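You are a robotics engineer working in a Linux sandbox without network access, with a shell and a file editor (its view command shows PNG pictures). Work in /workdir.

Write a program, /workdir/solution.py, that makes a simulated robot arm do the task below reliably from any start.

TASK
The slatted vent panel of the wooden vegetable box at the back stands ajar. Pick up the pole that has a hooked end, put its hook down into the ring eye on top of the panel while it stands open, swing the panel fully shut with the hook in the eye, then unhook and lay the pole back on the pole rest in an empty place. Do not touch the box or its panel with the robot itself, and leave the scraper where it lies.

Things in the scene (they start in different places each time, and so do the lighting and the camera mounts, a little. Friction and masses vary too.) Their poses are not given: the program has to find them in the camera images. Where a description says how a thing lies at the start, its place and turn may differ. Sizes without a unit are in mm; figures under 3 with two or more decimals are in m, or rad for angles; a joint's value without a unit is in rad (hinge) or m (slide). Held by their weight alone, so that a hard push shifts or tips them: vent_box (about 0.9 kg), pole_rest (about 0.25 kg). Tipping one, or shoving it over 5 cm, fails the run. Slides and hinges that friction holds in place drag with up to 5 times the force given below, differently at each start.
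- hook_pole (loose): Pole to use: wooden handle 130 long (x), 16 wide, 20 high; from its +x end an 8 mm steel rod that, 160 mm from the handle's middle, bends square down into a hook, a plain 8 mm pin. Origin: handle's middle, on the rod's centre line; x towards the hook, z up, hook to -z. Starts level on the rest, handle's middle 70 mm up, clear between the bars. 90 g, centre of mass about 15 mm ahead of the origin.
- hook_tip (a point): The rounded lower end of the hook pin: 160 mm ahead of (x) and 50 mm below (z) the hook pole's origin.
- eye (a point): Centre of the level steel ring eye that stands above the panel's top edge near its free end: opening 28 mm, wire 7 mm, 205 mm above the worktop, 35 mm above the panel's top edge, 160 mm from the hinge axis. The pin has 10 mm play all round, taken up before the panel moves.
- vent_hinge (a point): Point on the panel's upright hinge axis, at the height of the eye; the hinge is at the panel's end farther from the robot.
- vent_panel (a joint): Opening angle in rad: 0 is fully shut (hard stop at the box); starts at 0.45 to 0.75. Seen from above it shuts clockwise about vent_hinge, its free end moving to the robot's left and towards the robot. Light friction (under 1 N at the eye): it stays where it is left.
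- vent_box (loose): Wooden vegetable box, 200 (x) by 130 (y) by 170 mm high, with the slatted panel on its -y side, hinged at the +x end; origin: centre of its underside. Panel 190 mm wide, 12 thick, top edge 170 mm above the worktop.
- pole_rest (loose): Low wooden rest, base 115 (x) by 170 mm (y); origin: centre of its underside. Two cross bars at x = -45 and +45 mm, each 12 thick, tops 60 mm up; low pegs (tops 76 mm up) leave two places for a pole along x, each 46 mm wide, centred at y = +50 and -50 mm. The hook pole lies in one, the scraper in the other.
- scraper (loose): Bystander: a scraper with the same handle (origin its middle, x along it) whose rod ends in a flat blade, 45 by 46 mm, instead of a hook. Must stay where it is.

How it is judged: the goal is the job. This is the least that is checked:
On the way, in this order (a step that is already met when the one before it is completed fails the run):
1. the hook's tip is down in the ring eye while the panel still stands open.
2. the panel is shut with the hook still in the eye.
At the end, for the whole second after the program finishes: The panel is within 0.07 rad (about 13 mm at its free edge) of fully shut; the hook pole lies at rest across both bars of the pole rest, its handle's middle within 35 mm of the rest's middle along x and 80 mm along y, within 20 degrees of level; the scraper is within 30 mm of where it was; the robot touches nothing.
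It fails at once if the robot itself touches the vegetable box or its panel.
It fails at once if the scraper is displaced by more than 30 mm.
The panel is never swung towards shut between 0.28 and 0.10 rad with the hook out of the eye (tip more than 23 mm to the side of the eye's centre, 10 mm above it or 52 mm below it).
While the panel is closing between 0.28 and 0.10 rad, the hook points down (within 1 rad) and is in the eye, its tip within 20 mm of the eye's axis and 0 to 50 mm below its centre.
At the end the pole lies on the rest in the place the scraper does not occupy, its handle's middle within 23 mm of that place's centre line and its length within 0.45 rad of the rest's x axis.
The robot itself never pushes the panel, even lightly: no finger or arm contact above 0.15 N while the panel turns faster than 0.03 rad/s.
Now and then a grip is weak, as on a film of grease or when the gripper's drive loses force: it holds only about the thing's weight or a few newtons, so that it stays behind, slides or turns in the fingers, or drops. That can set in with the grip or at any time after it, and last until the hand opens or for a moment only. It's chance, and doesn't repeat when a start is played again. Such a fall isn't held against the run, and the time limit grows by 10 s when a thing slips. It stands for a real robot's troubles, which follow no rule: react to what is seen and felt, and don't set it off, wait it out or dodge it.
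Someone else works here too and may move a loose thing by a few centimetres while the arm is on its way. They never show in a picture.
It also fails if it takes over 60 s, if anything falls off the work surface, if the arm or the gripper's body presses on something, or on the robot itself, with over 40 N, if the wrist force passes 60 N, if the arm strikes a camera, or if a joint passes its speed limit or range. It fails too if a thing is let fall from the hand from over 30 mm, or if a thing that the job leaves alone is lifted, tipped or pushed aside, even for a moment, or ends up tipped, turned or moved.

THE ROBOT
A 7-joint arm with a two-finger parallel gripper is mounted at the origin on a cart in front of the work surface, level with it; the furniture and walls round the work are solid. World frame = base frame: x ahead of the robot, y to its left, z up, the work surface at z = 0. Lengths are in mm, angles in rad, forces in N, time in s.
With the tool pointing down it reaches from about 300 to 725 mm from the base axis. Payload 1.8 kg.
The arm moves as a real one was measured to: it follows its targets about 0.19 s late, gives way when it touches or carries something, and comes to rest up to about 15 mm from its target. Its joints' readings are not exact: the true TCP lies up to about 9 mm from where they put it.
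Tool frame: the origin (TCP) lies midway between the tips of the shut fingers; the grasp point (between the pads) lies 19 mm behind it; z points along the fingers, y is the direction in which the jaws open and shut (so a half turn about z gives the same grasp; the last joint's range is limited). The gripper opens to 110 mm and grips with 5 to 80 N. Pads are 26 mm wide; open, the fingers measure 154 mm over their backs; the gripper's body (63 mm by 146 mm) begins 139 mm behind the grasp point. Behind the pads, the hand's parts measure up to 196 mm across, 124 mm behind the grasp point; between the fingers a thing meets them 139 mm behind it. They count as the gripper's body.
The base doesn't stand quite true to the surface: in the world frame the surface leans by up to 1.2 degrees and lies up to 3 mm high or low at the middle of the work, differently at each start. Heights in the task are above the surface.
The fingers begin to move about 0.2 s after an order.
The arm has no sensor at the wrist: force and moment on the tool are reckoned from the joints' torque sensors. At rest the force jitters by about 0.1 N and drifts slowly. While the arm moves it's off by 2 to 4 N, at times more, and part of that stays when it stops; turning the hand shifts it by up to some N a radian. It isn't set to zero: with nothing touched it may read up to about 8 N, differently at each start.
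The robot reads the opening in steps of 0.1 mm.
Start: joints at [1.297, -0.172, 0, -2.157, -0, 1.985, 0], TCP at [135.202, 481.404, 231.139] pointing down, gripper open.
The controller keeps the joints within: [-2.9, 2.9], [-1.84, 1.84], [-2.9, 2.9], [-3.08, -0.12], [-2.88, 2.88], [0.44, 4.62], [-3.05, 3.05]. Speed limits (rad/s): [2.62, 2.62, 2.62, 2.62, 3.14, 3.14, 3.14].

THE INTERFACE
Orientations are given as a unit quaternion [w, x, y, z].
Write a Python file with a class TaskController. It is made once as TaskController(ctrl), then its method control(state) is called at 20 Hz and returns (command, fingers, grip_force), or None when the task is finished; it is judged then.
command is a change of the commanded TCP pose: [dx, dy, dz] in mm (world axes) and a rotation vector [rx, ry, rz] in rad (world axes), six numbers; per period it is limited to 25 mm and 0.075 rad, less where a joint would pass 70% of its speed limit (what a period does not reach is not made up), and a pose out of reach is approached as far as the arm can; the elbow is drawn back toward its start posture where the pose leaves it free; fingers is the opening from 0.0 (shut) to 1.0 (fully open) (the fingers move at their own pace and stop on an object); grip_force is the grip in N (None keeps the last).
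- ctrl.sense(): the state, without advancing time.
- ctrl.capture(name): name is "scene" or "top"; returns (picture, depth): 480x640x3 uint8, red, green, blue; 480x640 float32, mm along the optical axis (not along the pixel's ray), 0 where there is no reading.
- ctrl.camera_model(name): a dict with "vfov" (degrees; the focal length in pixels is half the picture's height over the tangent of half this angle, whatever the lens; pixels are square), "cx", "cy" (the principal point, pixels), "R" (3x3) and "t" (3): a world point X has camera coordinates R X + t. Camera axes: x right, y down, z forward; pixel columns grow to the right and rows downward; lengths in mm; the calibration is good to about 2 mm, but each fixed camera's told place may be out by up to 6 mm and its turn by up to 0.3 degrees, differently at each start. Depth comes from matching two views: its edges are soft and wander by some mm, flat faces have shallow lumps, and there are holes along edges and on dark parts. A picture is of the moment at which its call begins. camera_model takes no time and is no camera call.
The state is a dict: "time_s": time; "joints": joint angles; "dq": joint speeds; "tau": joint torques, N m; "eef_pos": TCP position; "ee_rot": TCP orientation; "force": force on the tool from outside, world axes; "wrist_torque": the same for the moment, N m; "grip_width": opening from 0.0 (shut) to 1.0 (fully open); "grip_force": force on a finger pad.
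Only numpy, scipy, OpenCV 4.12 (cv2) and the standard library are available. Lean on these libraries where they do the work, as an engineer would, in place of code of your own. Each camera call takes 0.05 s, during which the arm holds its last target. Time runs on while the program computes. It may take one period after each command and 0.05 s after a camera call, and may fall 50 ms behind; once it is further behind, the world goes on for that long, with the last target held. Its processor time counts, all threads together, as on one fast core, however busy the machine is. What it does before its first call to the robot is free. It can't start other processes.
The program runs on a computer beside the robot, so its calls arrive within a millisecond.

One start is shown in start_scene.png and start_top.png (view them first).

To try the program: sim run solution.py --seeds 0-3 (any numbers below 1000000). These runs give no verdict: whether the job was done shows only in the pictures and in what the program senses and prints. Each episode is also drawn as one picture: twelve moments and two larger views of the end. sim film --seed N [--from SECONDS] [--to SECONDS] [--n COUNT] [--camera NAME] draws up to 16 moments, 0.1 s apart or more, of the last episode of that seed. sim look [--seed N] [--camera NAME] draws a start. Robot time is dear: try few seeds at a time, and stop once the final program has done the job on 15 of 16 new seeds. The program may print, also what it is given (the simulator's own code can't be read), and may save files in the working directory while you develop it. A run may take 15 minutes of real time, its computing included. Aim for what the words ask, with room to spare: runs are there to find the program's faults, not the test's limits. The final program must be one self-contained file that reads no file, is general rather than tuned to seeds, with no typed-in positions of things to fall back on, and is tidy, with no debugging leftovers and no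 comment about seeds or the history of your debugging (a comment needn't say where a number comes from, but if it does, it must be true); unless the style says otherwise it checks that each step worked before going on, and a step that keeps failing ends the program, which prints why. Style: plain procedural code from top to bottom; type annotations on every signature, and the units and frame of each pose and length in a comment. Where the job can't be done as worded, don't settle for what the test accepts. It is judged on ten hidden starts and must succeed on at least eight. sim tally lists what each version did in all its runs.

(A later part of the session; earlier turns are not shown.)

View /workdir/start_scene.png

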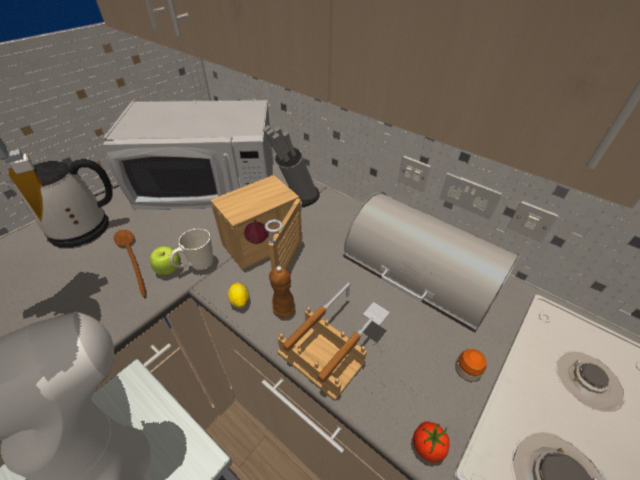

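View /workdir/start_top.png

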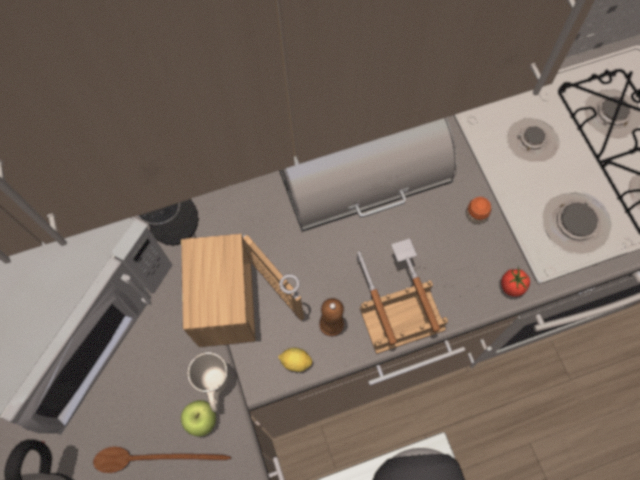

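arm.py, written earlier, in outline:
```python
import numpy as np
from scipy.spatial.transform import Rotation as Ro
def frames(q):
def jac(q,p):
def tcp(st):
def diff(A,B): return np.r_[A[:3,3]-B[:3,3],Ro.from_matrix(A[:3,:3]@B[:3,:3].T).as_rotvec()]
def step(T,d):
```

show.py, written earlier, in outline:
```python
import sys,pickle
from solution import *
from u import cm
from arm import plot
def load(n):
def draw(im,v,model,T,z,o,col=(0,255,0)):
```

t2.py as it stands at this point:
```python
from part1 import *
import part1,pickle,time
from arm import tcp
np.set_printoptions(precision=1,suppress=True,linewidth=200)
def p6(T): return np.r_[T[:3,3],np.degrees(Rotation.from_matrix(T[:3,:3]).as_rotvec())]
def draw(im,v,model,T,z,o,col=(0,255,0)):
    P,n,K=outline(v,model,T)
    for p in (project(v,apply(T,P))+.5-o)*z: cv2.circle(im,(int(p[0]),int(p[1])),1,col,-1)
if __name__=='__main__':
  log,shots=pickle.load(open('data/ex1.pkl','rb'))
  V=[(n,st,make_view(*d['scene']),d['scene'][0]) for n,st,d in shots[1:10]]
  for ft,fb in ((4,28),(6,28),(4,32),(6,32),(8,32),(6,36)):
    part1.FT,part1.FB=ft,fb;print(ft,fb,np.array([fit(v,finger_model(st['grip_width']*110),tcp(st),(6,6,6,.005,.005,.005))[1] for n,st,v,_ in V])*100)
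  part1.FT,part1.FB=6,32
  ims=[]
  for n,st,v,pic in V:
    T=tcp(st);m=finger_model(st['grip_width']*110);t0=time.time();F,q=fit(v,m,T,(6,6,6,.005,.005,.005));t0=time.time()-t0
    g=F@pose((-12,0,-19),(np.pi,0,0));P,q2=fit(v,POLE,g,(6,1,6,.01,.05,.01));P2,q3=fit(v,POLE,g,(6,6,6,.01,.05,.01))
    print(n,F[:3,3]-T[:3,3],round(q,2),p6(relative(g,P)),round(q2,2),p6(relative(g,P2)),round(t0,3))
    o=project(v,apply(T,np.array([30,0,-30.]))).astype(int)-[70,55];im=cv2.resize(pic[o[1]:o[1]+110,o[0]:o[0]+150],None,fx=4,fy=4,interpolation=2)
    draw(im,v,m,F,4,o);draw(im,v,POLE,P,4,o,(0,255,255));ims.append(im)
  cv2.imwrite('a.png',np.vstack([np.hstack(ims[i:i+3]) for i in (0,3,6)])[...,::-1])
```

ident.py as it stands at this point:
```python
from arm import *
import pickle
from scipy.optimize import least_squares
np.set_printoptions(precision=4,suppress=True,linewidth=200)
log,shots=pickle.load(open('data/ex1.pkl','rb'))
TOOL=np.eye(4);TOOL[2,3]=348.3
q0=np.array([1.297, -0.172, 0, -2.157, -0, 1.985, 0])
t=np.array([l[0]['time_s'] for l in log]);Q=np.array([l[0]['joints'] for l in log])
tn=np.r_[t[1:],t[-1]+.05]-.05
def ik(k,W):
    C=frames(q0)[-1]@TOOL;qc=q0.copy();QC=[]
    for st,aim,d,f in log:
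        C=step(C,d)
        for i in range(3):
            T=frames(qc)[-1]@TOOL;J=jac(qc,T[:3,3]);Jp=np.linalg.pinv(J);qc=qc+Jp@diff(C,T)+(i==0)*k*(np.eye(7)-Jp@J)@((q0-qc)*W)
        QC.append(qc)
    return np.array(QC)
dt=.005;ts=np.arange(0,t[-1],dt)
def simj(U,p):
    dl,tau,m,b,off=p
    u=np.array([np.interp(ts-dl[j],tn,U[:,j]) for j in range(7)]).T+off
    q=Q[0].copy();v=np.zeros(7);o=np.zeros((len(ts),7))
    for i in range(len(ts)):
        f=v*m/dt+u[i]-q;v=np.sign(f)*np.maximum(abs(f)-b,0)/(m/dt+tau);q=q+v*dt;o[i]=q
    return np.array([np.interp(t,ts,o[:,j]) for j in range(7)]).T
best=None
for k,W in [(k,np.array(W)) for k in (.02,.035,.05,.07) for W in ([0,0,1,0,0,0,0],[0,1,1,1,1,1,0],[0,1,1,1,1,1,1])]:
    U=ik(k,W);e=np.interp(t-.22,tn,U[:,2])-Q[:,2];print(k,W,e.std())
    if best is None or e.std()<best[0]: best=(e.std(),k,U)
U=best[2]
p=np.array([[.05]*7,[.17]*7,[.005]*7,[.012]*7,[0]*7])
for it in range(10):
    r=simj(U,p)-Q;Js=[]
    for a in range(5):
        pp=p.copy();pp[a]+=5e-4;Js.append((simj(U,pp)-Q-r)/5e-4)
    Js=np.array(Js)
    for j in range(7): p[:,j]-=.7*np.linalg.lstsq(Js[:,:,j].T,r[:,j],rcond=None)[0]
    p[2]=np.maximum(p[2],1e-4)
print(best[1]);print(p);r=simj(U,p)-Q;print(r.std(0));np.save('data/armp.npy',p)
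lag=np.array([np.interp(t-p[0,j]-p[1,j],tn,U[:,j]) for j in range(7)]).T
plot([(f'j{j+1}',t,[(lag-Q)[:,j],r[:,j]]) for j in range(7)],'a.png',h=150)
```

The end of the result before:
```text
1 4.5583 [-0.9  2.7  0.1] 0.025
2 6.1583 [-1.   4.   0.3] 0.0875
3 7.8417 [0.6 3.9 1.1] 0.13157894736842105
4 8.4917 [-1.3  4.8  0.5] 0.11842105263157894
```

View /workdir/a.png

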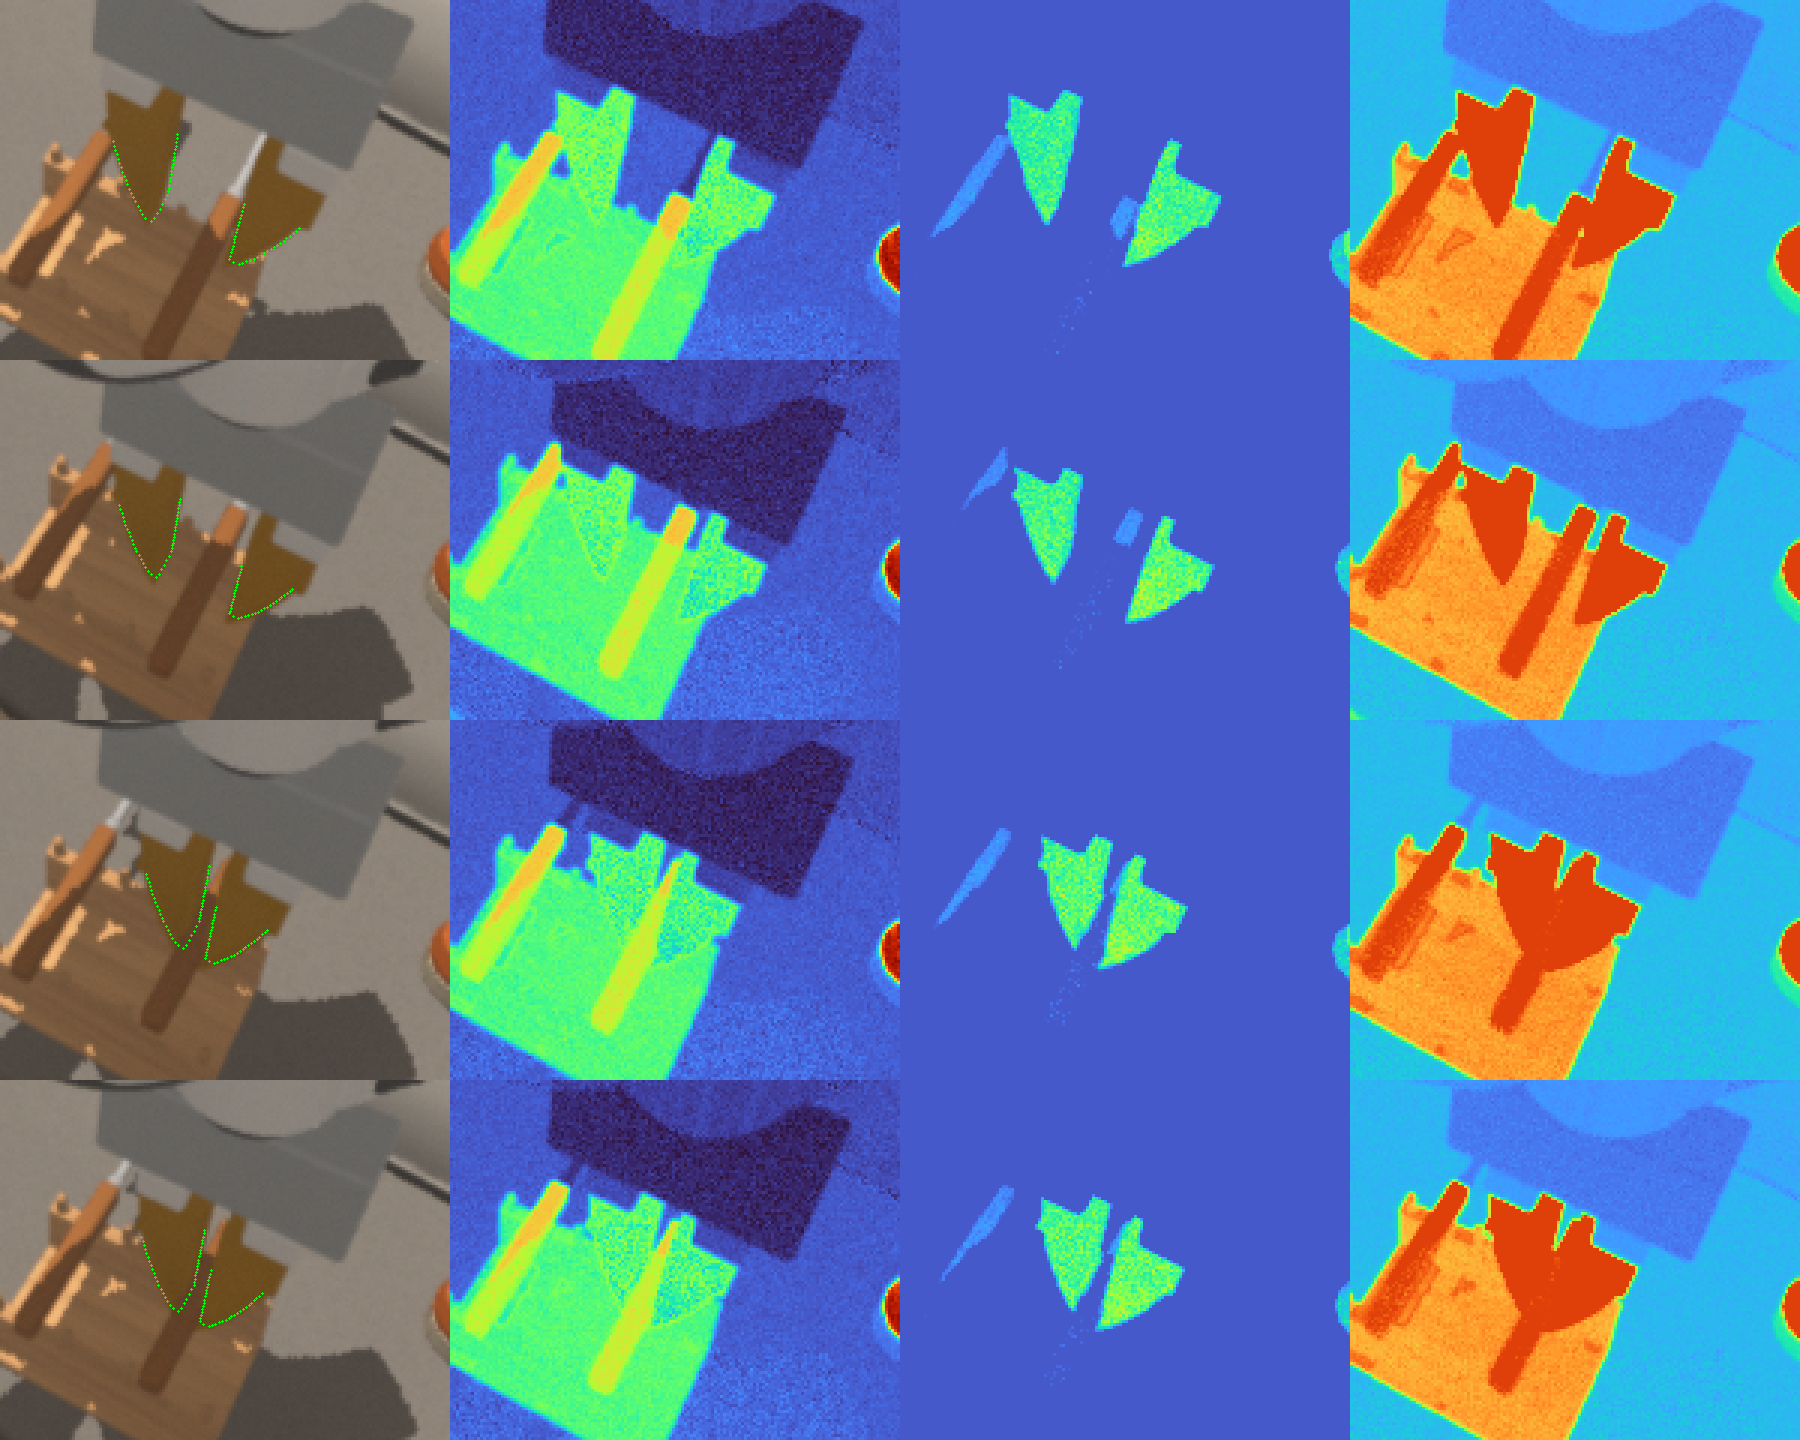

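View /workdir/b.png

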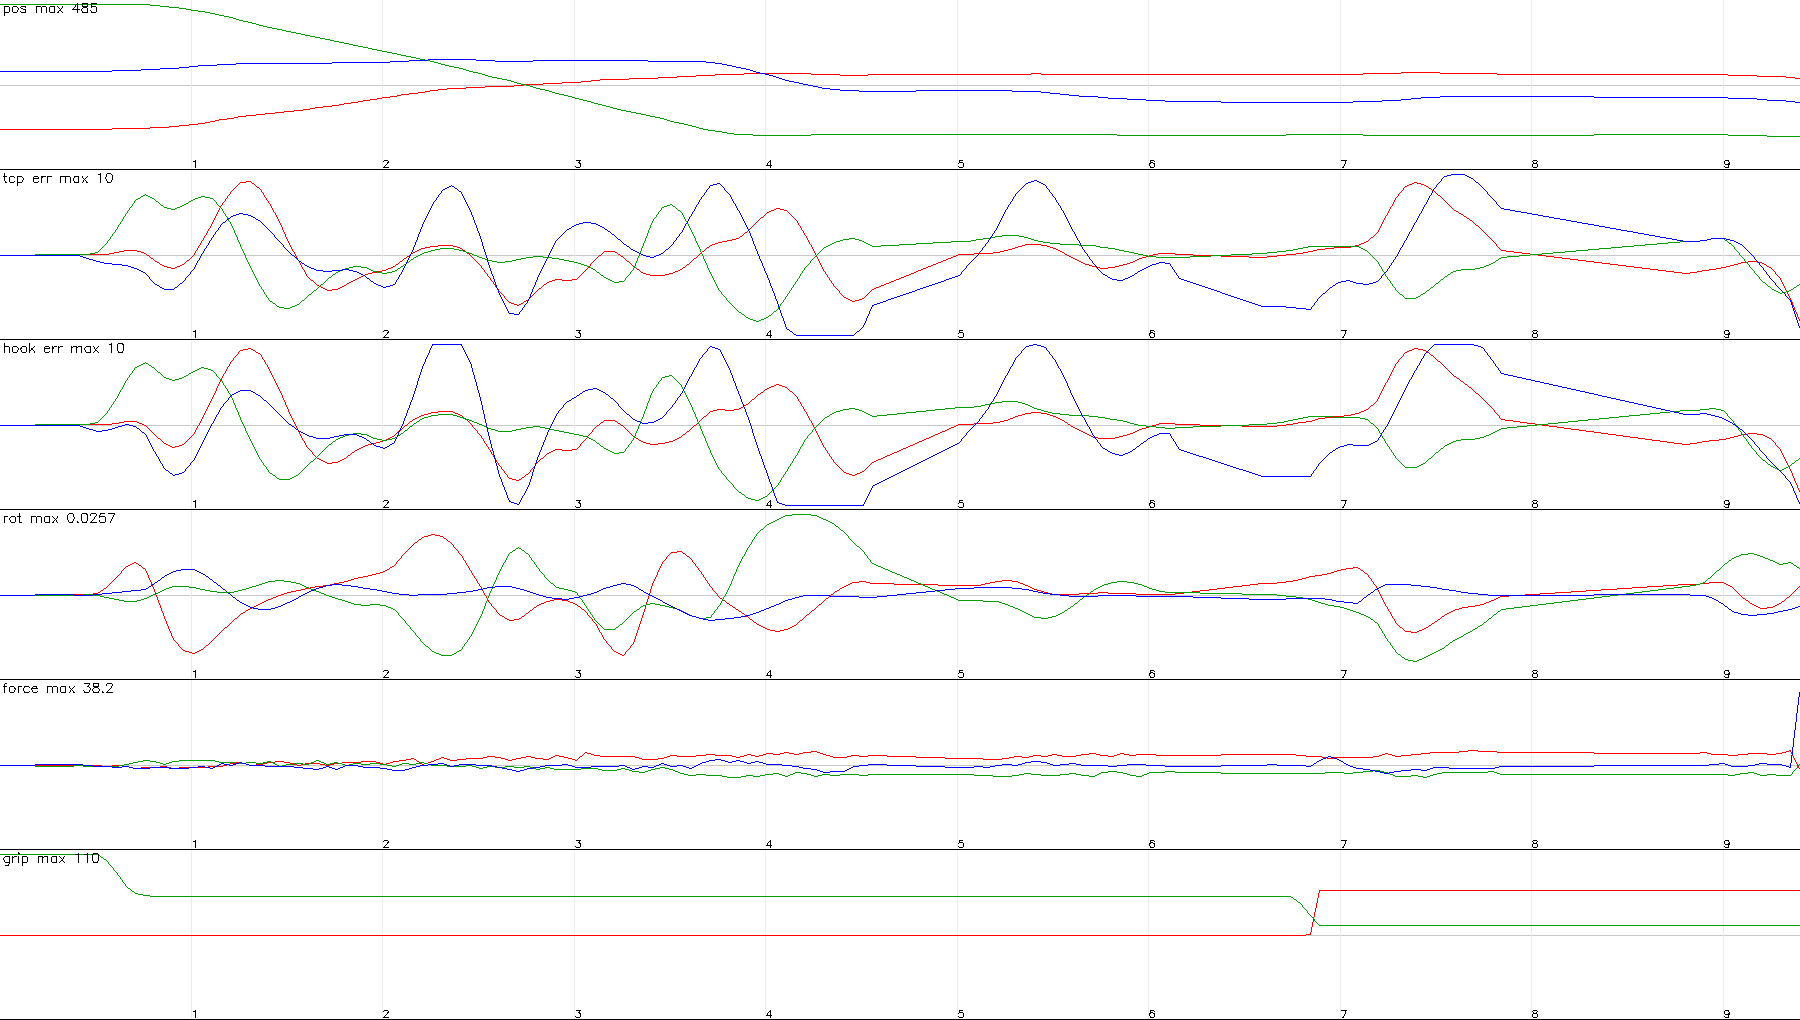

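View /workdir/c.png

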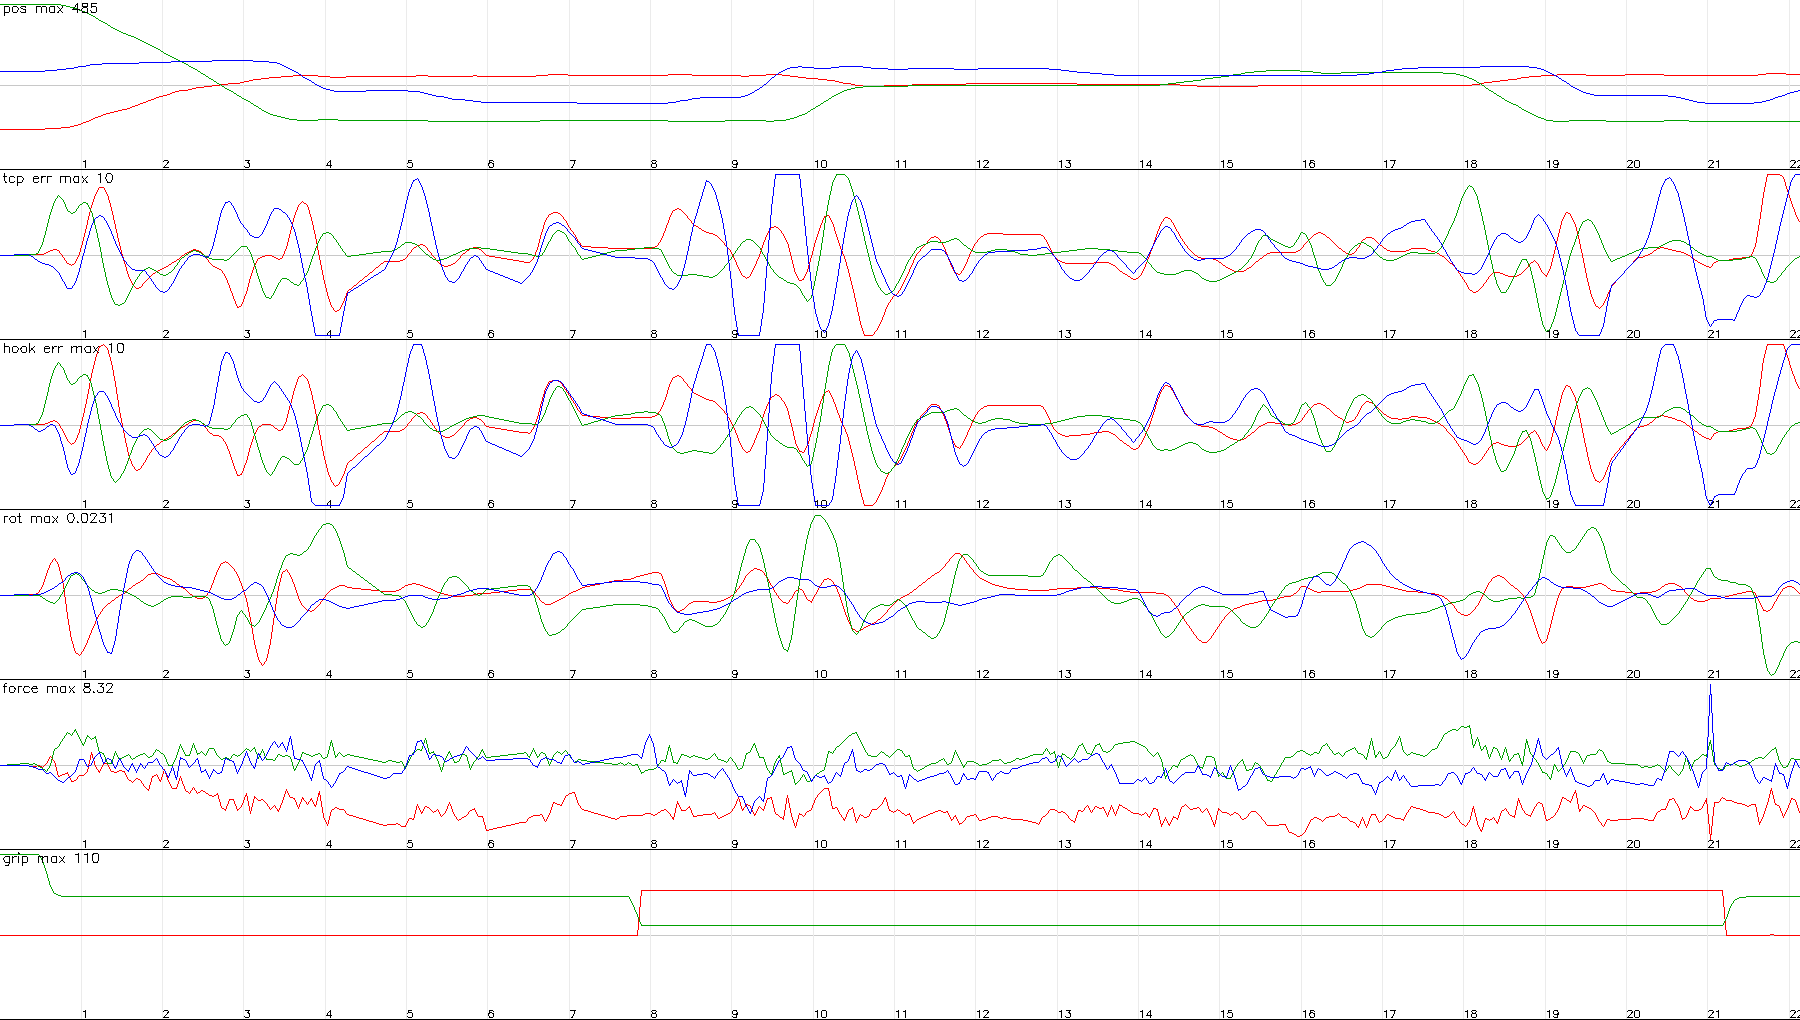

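```bash
cd /workdir; for i in $(seq 0 23); do sim look --seed $i --camera scene; done | tail -3; ls pics | head -40
```

```bash
cd /workdir; cat > ident2.py <<'E'
from arm import *
import pickle,glob
from scipy.optimize import least_squares
np.set_printoptions(precision=4,suppress=True,linewidth=200)
TOOL=np.eye(4);TOOL[2,3]=348.3
dt=.01
runs=[]
for f in ('r40718','r41144','r39725'):
    log,_=pickle.load(open(f'data/{f}.pkl','rb'));log=log[:-1]
    t=np.array([l[0]['time_s'] for l in log]);Q=np.array([l[0]['joints'] for l in log]);tn=np.r_[t[1:],t[-1]+.05]-.05
    runs.append((t,Q,tn,[l[3] for l in log]))
log,_=pickle.load(open('data/ex1.pkl','rb'));t=np.array([l[0]['time_s'] for l in log]);C=tcp(log[0][0]);Cs=[]
for l in log: C=step(C,l[2]);Cs.append(C)
runs.append((t,np.array([l[0]['joints'] for l in log]),np.r_[t[1:],t[-1]+.05]-.05,Cs))
def ik(run,lead=.23):
    t,Q,tn,Cs=run;U=[];k=[0,1,3,4,5,6]
    for i,C in enumerate(Cs):
        qc=Q[i].copy();qc[2]=np.interp(tn[i]+lead,t,Q[:,2])
        for _ in range(4):
            T=frames(qc)[-1]@TOOL;qc[k]+=np.linalg.solve(jac(qc,T[:3,3])[:,k],diff(C,T))
        U.append(qc)
    return np.array(U)
Us=[ik(r) for r in runs]
def simj(run,U,p):
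    t,Q,tn,_=run;dl,tau,m,b,off=p;ts=np.arange(0,t[-1],dt)
    tt=np.c_[tn,tn+.049].ravel();UU=np.repeat(U,2,0)
    u=np.array([np.mean([np.interp(ts-dl[j]+s,tt,UU[:,j]) for s in np.linspace(-.02,.02,5)],0) for j in range(7)]).T+off
    q=Q[0].copy();v=np.zeros(7);o=np.zeros((len(ts),7))
    for i in range(len(ts)):
        f=v*m/dt+u[i]-q;v=np.sign(f)*np.maximum(abs(f)-b,0)/(m/dt+tau);q=q+v*dt;o[i]=q
    return np.array([np.interp(t,ts,o[:,j]) for j in range(7)]).T-Q
def res(p): return np.vstack([simj(r,U,p) for r,U in zip(runs,Us)])
p=np.array([[.05]*7,[.17]*7,[.005]*7,[.012]*7,[0]*7])
for it in range(12):
    r=res(p);Js=[]
    for a in range(5):
        pp=p.copy();pp[a]+=5e-4;Js.append((res(pp)-r)/5e-4)
    Js=np.array(Js)
    for j in range(7): p[:,j]-=.5*np.linalg.lstsq(Js[:,:,j].T,r[:,j],rcond=None)[0]
    p[:4]=np.maximum(p[:4],[[0],[.03],[1e-4],[0]])
print(p);print(res(p).std(0));np.save('data/armp.npy',p)
E
python3 ident2.py
```

```text
picture: /workdir/pics/look_22.png
picture: /workdir/pics/look_23.png
picture: /workdir/pics/look_24.png
film_10_0.png
film_10_1.png
film_10_2.png
film_7_3.png
look_1.png
look_10.png
look_11.png
look_12.png
look_13.png
look_14.png
look_15.png
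look_16.png
look_17.png
look_18.png
look_19.png
look_2.png
look_20.png
look_21.png
look_22.png
look_23.png
look_24.png
look_3.png
look_4.png
look_5.png
look_6.png
look_7.png
look_8.png
look_9.png
```

```text
[[ 0.0501  0.0537  0.0505  0.1419  0.      0.0505  0.0616]
 [ 0.1578  0.2129  0.1596  0.1832  0.1953  0.1562  0.1476]
 [ 0.0087  0.0263  0.0126  0.0088  0.0206  0.0119  0.0081]
 [ 0.0047  0.0122  0.0004  0.0114  0.0198  0.0196  0.0206]
 [-0.0013  0.0132  0.0002  0.0078 -0.0035  0.0014 -0.0002]]
[0.0041 0.0092 0.001  0.0146 0.0042 0.0076 0.0069]
```

```bash
cd /workdir; python3 -c "
import cv2,numpy as np
I=[cv2.imread(f'pics/look_{i}.png') for i in range(1,25)];print(I[0].shape)
I=[i[130:450,0:520][::1,::1] for i in I]
cv2.imwrite('a.png',cv2.resize(np.vstack([np.hstack(I[k:k+4]) for k in range(0,24,4)]),None,fx=.9,fy=.9,interpolation=cv2.INTER_AREA))"
cat > t5.py <<'E'
from show import *
import glob
np.set_printoptions(precision=2)
for n in (39725,40718,41144):
    log,S=load(n);t=survey(S[0][2])
    for i in (0,1):
        st,pic,v=S[i];ref=np.median(pic[np.abs(v.cloud[...,2])<20],0)
        def col(T,lo,hi):
            P=apply(np.linalg.inv(T),v.cloud);m=ndimage.binary_erosion(((P>lo)&(P<hi)).all(-1));c=np.median(pic[m],0);L=np.log((c+8)/(ref+8));return f'{c} rb {L[0]-L[2]:.2f} rg {L[0]-L[1]:.2f} gb {L[1]-L[2]:.2f}'
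        print(n,i,ref,'\n  boxside',col(t.box,(-110,-50,30),(-90,50,150)),'\n  boxtop',col(t.box,(-90,-50,160),(90,50,180)),'\n  handle',col(t.pole,(-60,-9,-5),(30,9,15)),'\n  rest',col(t.rest,(-55,-30,20),(-35,30,70)))
        if i: print('  finger',col(read_tcp(st),(-25,-70,-70),(25,70,-20)))
E
python3 t5.py
```

View /workdir/a.png

```text
(480, 640, 3)
39725 0 [145. 135. 123.] 
  boxside [121.  90.  62.] rb 0.46 rg 0.21 gb 0.25 
  boxtop [234. 178. 117.] rb 0.51 rg 0.20 gb 0.31 
  handle [188. 119.  67.] rb 0.81 rg 0.37 gb 0.44 
  rest [125.  93.  65.] rb 0.44 rg 0.21 gb 0.24
39725 1 [146. 136. 124.] 
  boxside [123.  92.  63.] rb 0.46 rg 0.20 gb 0.26 
  boxtop [236. 181. 120.] rb 0.49 rg 0.19 gb 0.30 
  handle [100.  66.  41.] rb 0.64 rg 0.31 gb 0.33 
  rest [119.  88.  61.] rb 0.46 rg 0.21 gb 0.24
  finger [110.  78.  33.] rb 0.90 rg 0.25 gb 0.65
40718 0 [145. 130. 110.] 
  boxside [123.  90.  51.] rb 0.54 rg 0.19 gb 0.35 
  boxtop [239. 186. 102.] rb 0.55 rg 0.14 gb 0.41 
  handle [185. 106.  48.] rb 0.98 rg 0.42 gb 0.55 
  rest [133.  97.  54.] rb 0.56 rg 0.19 gb 0.37
40718 1 [143. 128. 109.] 
  boxside [122.  89.  50.] rb 0.55 rg 0.19 gb 0.36 
  boxtop [242. 191. 104.] rb 0.55 rg 0.12 gb 0.42 
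  handle [102.  60.  29.] rb 0.83 rg 0.38 gb 0.46 
  rest [132.  97.  54.] rb 0.56 rg 0.18 gb 0.38
  finger [105.  69.  11.] rb 1.53 rg 0.28 gb 1.25
41144 0 [148. 136. 123.] 
  boxside [119.  89.  54.] rb 0.54 rg 0.19 gb 0.35 
  boxtop [244. 196. 118.] rb 0.52 rg 0.13 gb 0.39 
  handle [196. 122.  59.] rb 0.94 rg 0.37 gb 0.57 
  rest [134.  99.  61.] rb 0.55 rg 0.20 gb 0.34
41144 1 [147. 135. 122.] 
  boxside [112.5  83.   51.5] rb 0.53 rg 0.20 gb 0.33 
  boxtop [nan nan nan] rb nan rg nan gb nan 
  handle [175. 109.  53.] rb 0.92 rg 0.37 gb 0.56 
  rest [134.5  99.5  61. ] rb 0.55 rg 0.20 gb 0.35
  finger [98. 66. 14.] rb 1.40 rg 0.28 gb 1.12
numpy/_core/fromnumeric.py:3860: RuntimeWarning: Mean of empty slice.
  return _methods._mean(a, axis=axis, dtype=dtype,
numpy/_core/_methods.py:136: RuntimeWarning: invalid value encountered in divide
  ret = um.true_divide(
```

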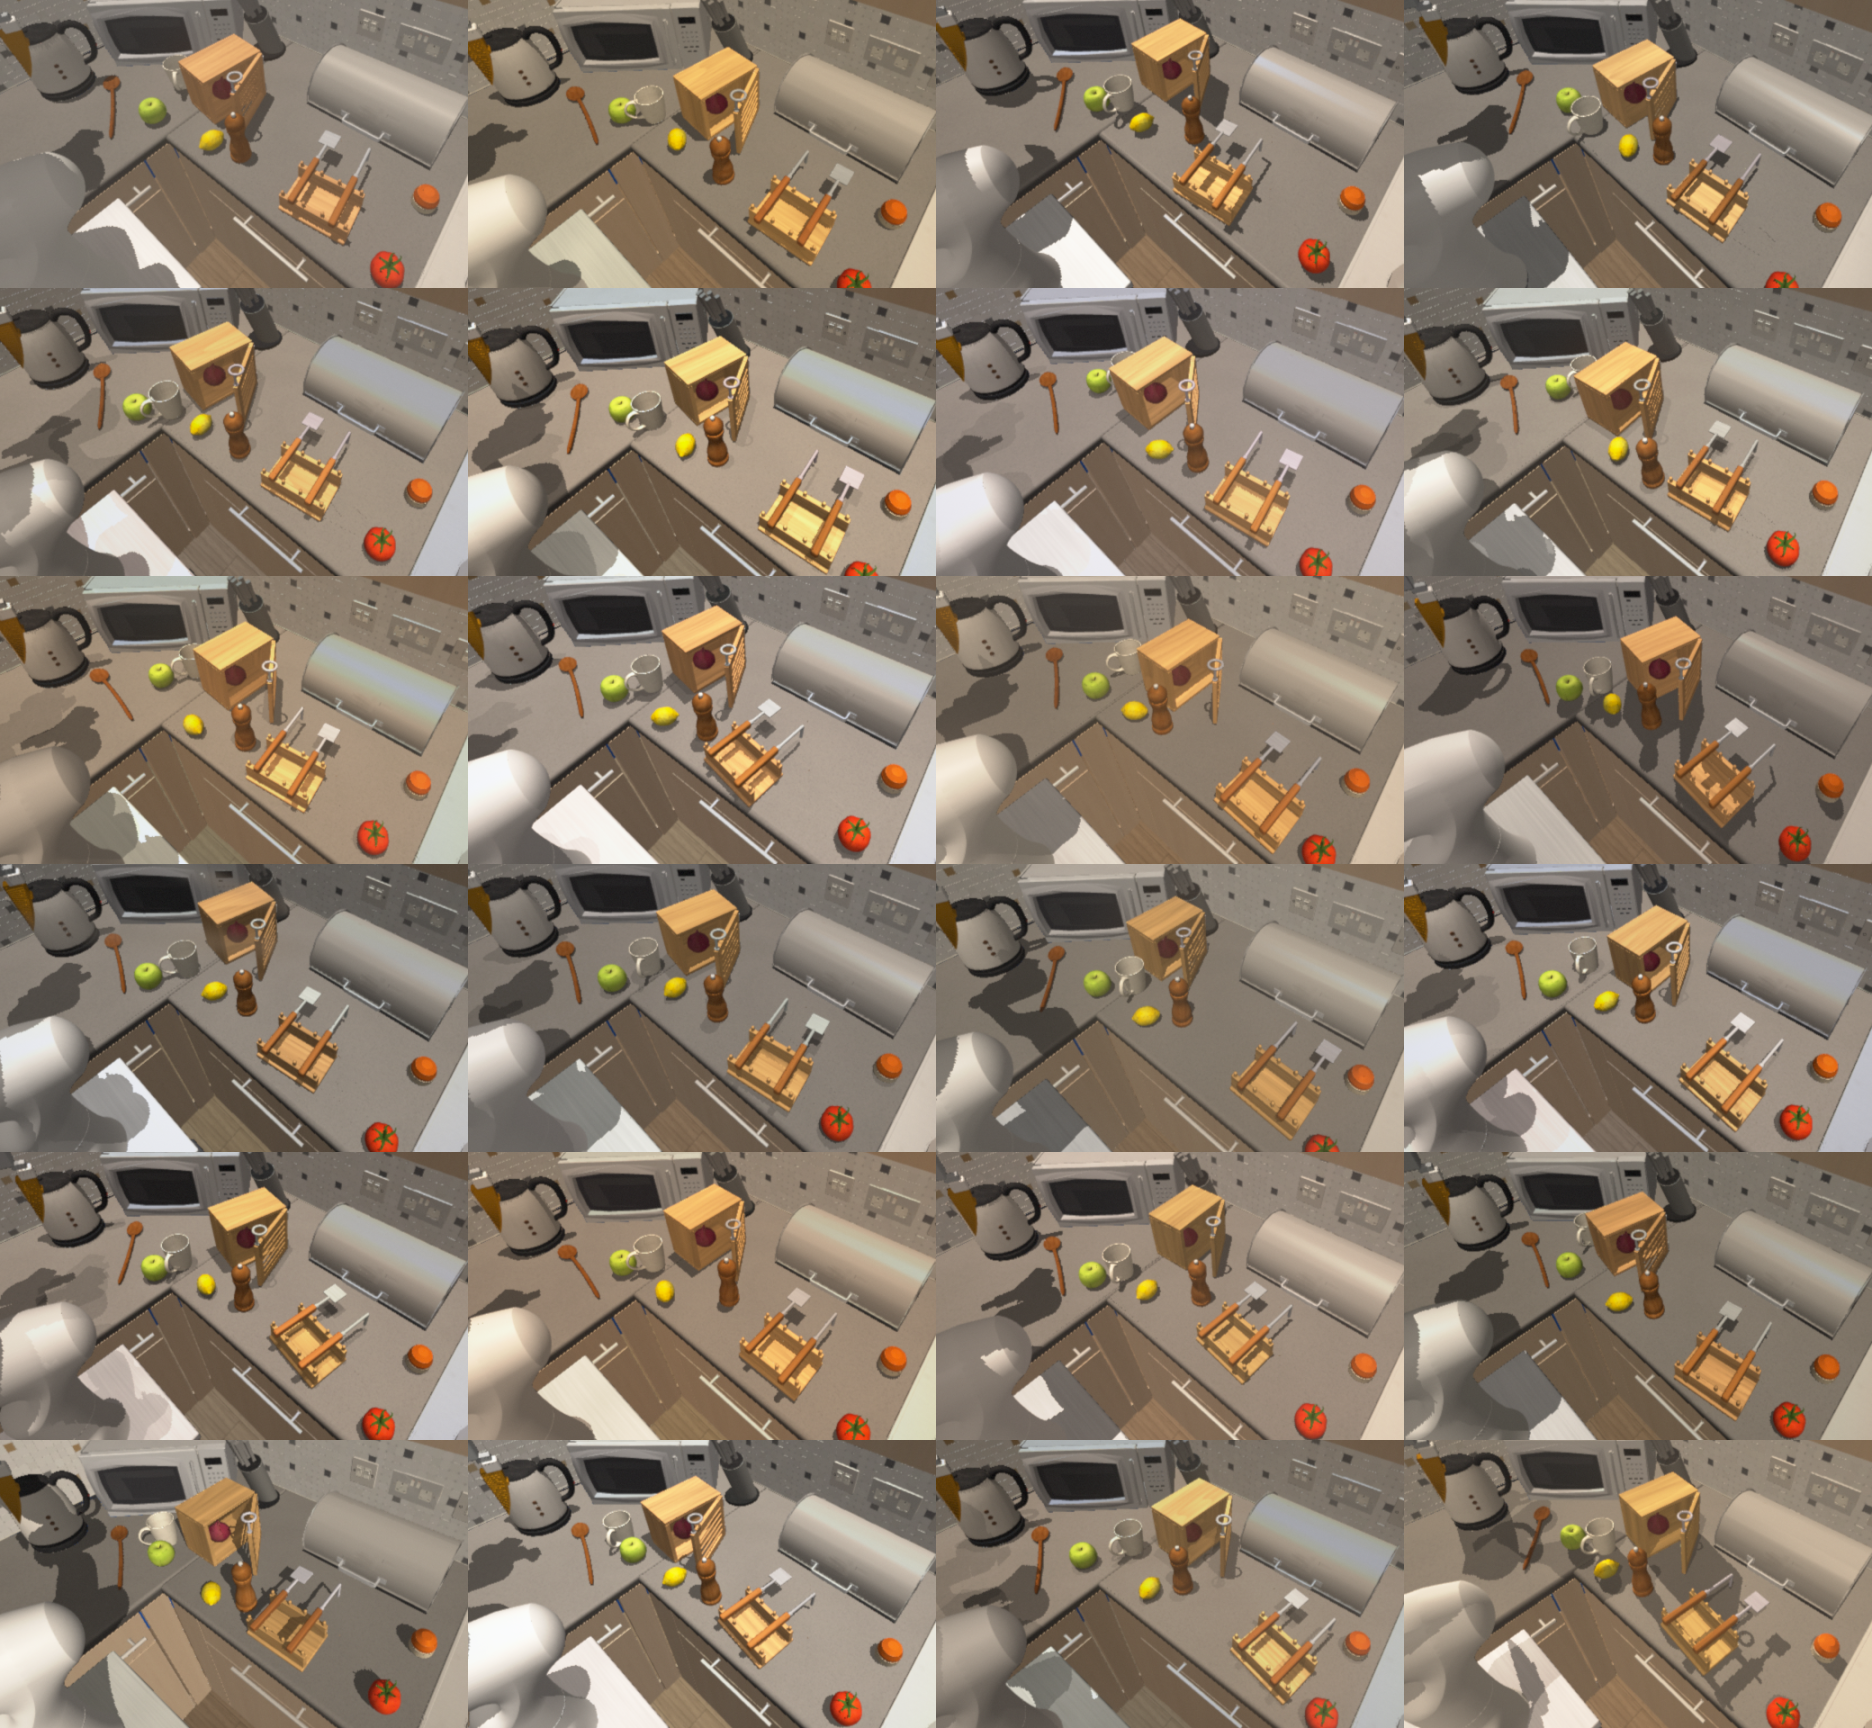

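```bash
cd /workdir; python3 - <<'E'
import cv2,numpy as np
for i in range(1,25):
    p=cv2.imread(f'pics/look_{i}.png')[...,::-1];g=cv2.blur(p,(3,3))
    f=g[140:230,0:60].reshape(-1,3).astype(float);k=np.argsort(np.log(f[:,2]+1)-np.log(f[:,1]+1))[:150]
    print(i-1,np.percentile(g.reshape(-1,3),.1,axis=0),np.median(f[k],0),end=' | ' if i%2 else '\n')
E
sed -i 's/L=np.log((c+8)\/(ref+8))/bl=np.percentile(pic[::2,::2,2],.1)-14;L=np.log((c-bl)\/(ref-bl))/' t5.py; python3 t5.py 2>/dev/null
cat >> ident2.py <<'E'
r=simj(runs[0],Us[0],p);t,Q,tn,_=runs[0];lag=np.array([np.interp(t-.21,tn,Us[0][:,j]) for j in range(7)]).T
plot([(f'j{j+1}',t,[(lag-Q)[:,j],r[:,j],np.gradient(Q[:,j],t)*.05]) for j in (0,1,3,4,5,6)],'a.png',h=200)
E
python3 ident2.py >/dev/null
```

View /workdir/a.png

```text
0 [20. 44. 32.] [103.  74.  32.] | 1 [ 9. 28.  9.] [115.  75.   9.]
2 [ 8. 24. 12.] [99. 66. 11.] | 3 [ 8. 25. 13.] [86.5 59.  12. ]
4 [ 9. 35. 19.] [104.  69.  18.] | 5 [ 7. 25.  9.] [111.5  72.   10. ]
6 [ 6. 26. 11.] [110.   72.5  10. ] | 7 [ 7. 36. 19.] [85.  58.5 18. ]
8 [12. 35. 15.] [105.  67.  14.] | 9 [ 8. 26. 13.] [108.  72.  12.]
10 [11. 47. 19.] [124.  85.  34.] | 11 [ 7. 22. 10.] [97.5 64.   9. ]
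12 [ 6. 24. 10.] [101.  68.  10.] | 13 [ 8. 23. 11.] [85. 58. 10.]
14 [ 7. 30. 11.] [90.  59.5 10. ] | 15 [ 5. 24.  9.] [113.  74.   9.]
16 [ 6. 24.  9.] [91.5 60.   8. ] | 17 [ 9. 27.  9.] [115.  72.   9.]
18 [10. 29. 14.] [100.  65.  13.] | 19 [ 6. 24.  8.] [88. 58.  8.]
20 [11. 23. 13.] [86. 59. 12.] | 21 [ 8. 31. 14.] [132.  89.  14.]
22 [ 5. 24.  8.] [90. 58.  7.] | 23 [11. 35. 19.] [103.5  69.   19. ]
39725 0 [145. 135. 123.] 
  boxside [121.  90.  62.] rb 0.66 rg 0.28 gb 0.38 
  boxtop [234. 178. 117.] rb 0.59 rg 0.22 gb 0.37 
  handle [188. 119.  67.] rb 1.05 rg 0.44 gb 0.62 
  rest [125.  93.  65.] rb 0.63 rg 0.27 gb 0.36
39725 1 [146. 136. 124.] 
  boxside [123.  92.  63.] rb 0.66 rg 0.27 gb 0.39 
  boxtop [236. 181. 120.] rb 0.57 rg 0.21 gb 0.36 
  handle [100.  66.  41.] rb 1.08 rg 0.45 gb 0.63 
  rest [119.  88.  61.] rb 0.67 rg 0.29 gb 0.38
  finger [110.  78.  33.] rb 1.63 rg 0.35 gb 1.28
40718 0 [145. 130. 110.] 
  boxside [123.  90.  51.] rb 0.54 rg 0.19 gb 0.36 
  boxtop [239. 186. 102.] rb 0.55 rg 0.14 gb 0.41 
  handle [185. 106.  48.] rb 0.99 rg 0.43 gb 0.56 
  rest [133.  97.  54.] rb 0.57 rg 0.19 gb 0.37
40718 1 [143. 128. 109.] 
  boxside [122.  89.  50.] rb 0.55 rg 0.19 gb 0.36 
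  boxtop [242. 191. 104.] rb 0.55 rg 0.12 gb 0.42 
  handle [102.  60.  29.] rb 0.83 rg 0.38 gb 0.46 
  rest [132.  97.  54.] rb 0.56 rg 0.18 gb 0.38
  finger [105.  69.  11.] rb 1.53 rg 0.28 gb 1.25
41144 0 [148. 136. 123.] 
  boxside [119.  89.  54.] rb 0.58 rg 0.20 gb 0.38 
  boxtop [244. 196. 118.] rb 0.53 rg 0.13 gb 0.40 
  handle [196. 122.  59.] rb 0.98 rg 0.38 gb 0.60 
  rest [134.  99.  61.] rb 0.58 rg 0.21 gb 0.37
41144 1 [147. 135. 122.] 
  boxside [112.5  83.   51.5] rb 0.57 rg 0.21 gb 0.36 
  boxtop [nan nan nan] rb nan rg nan gb nan 
  handle [175. 109.  53.] rb 0.97 rg 0.38 gb 0.59 
  rest [134.5  99.5  61. ] rb 0.58 rg 0.21 gb 0.37
  finger [98. 66. 14.] rb 1.60 rg 0.30 gb 1.30
```

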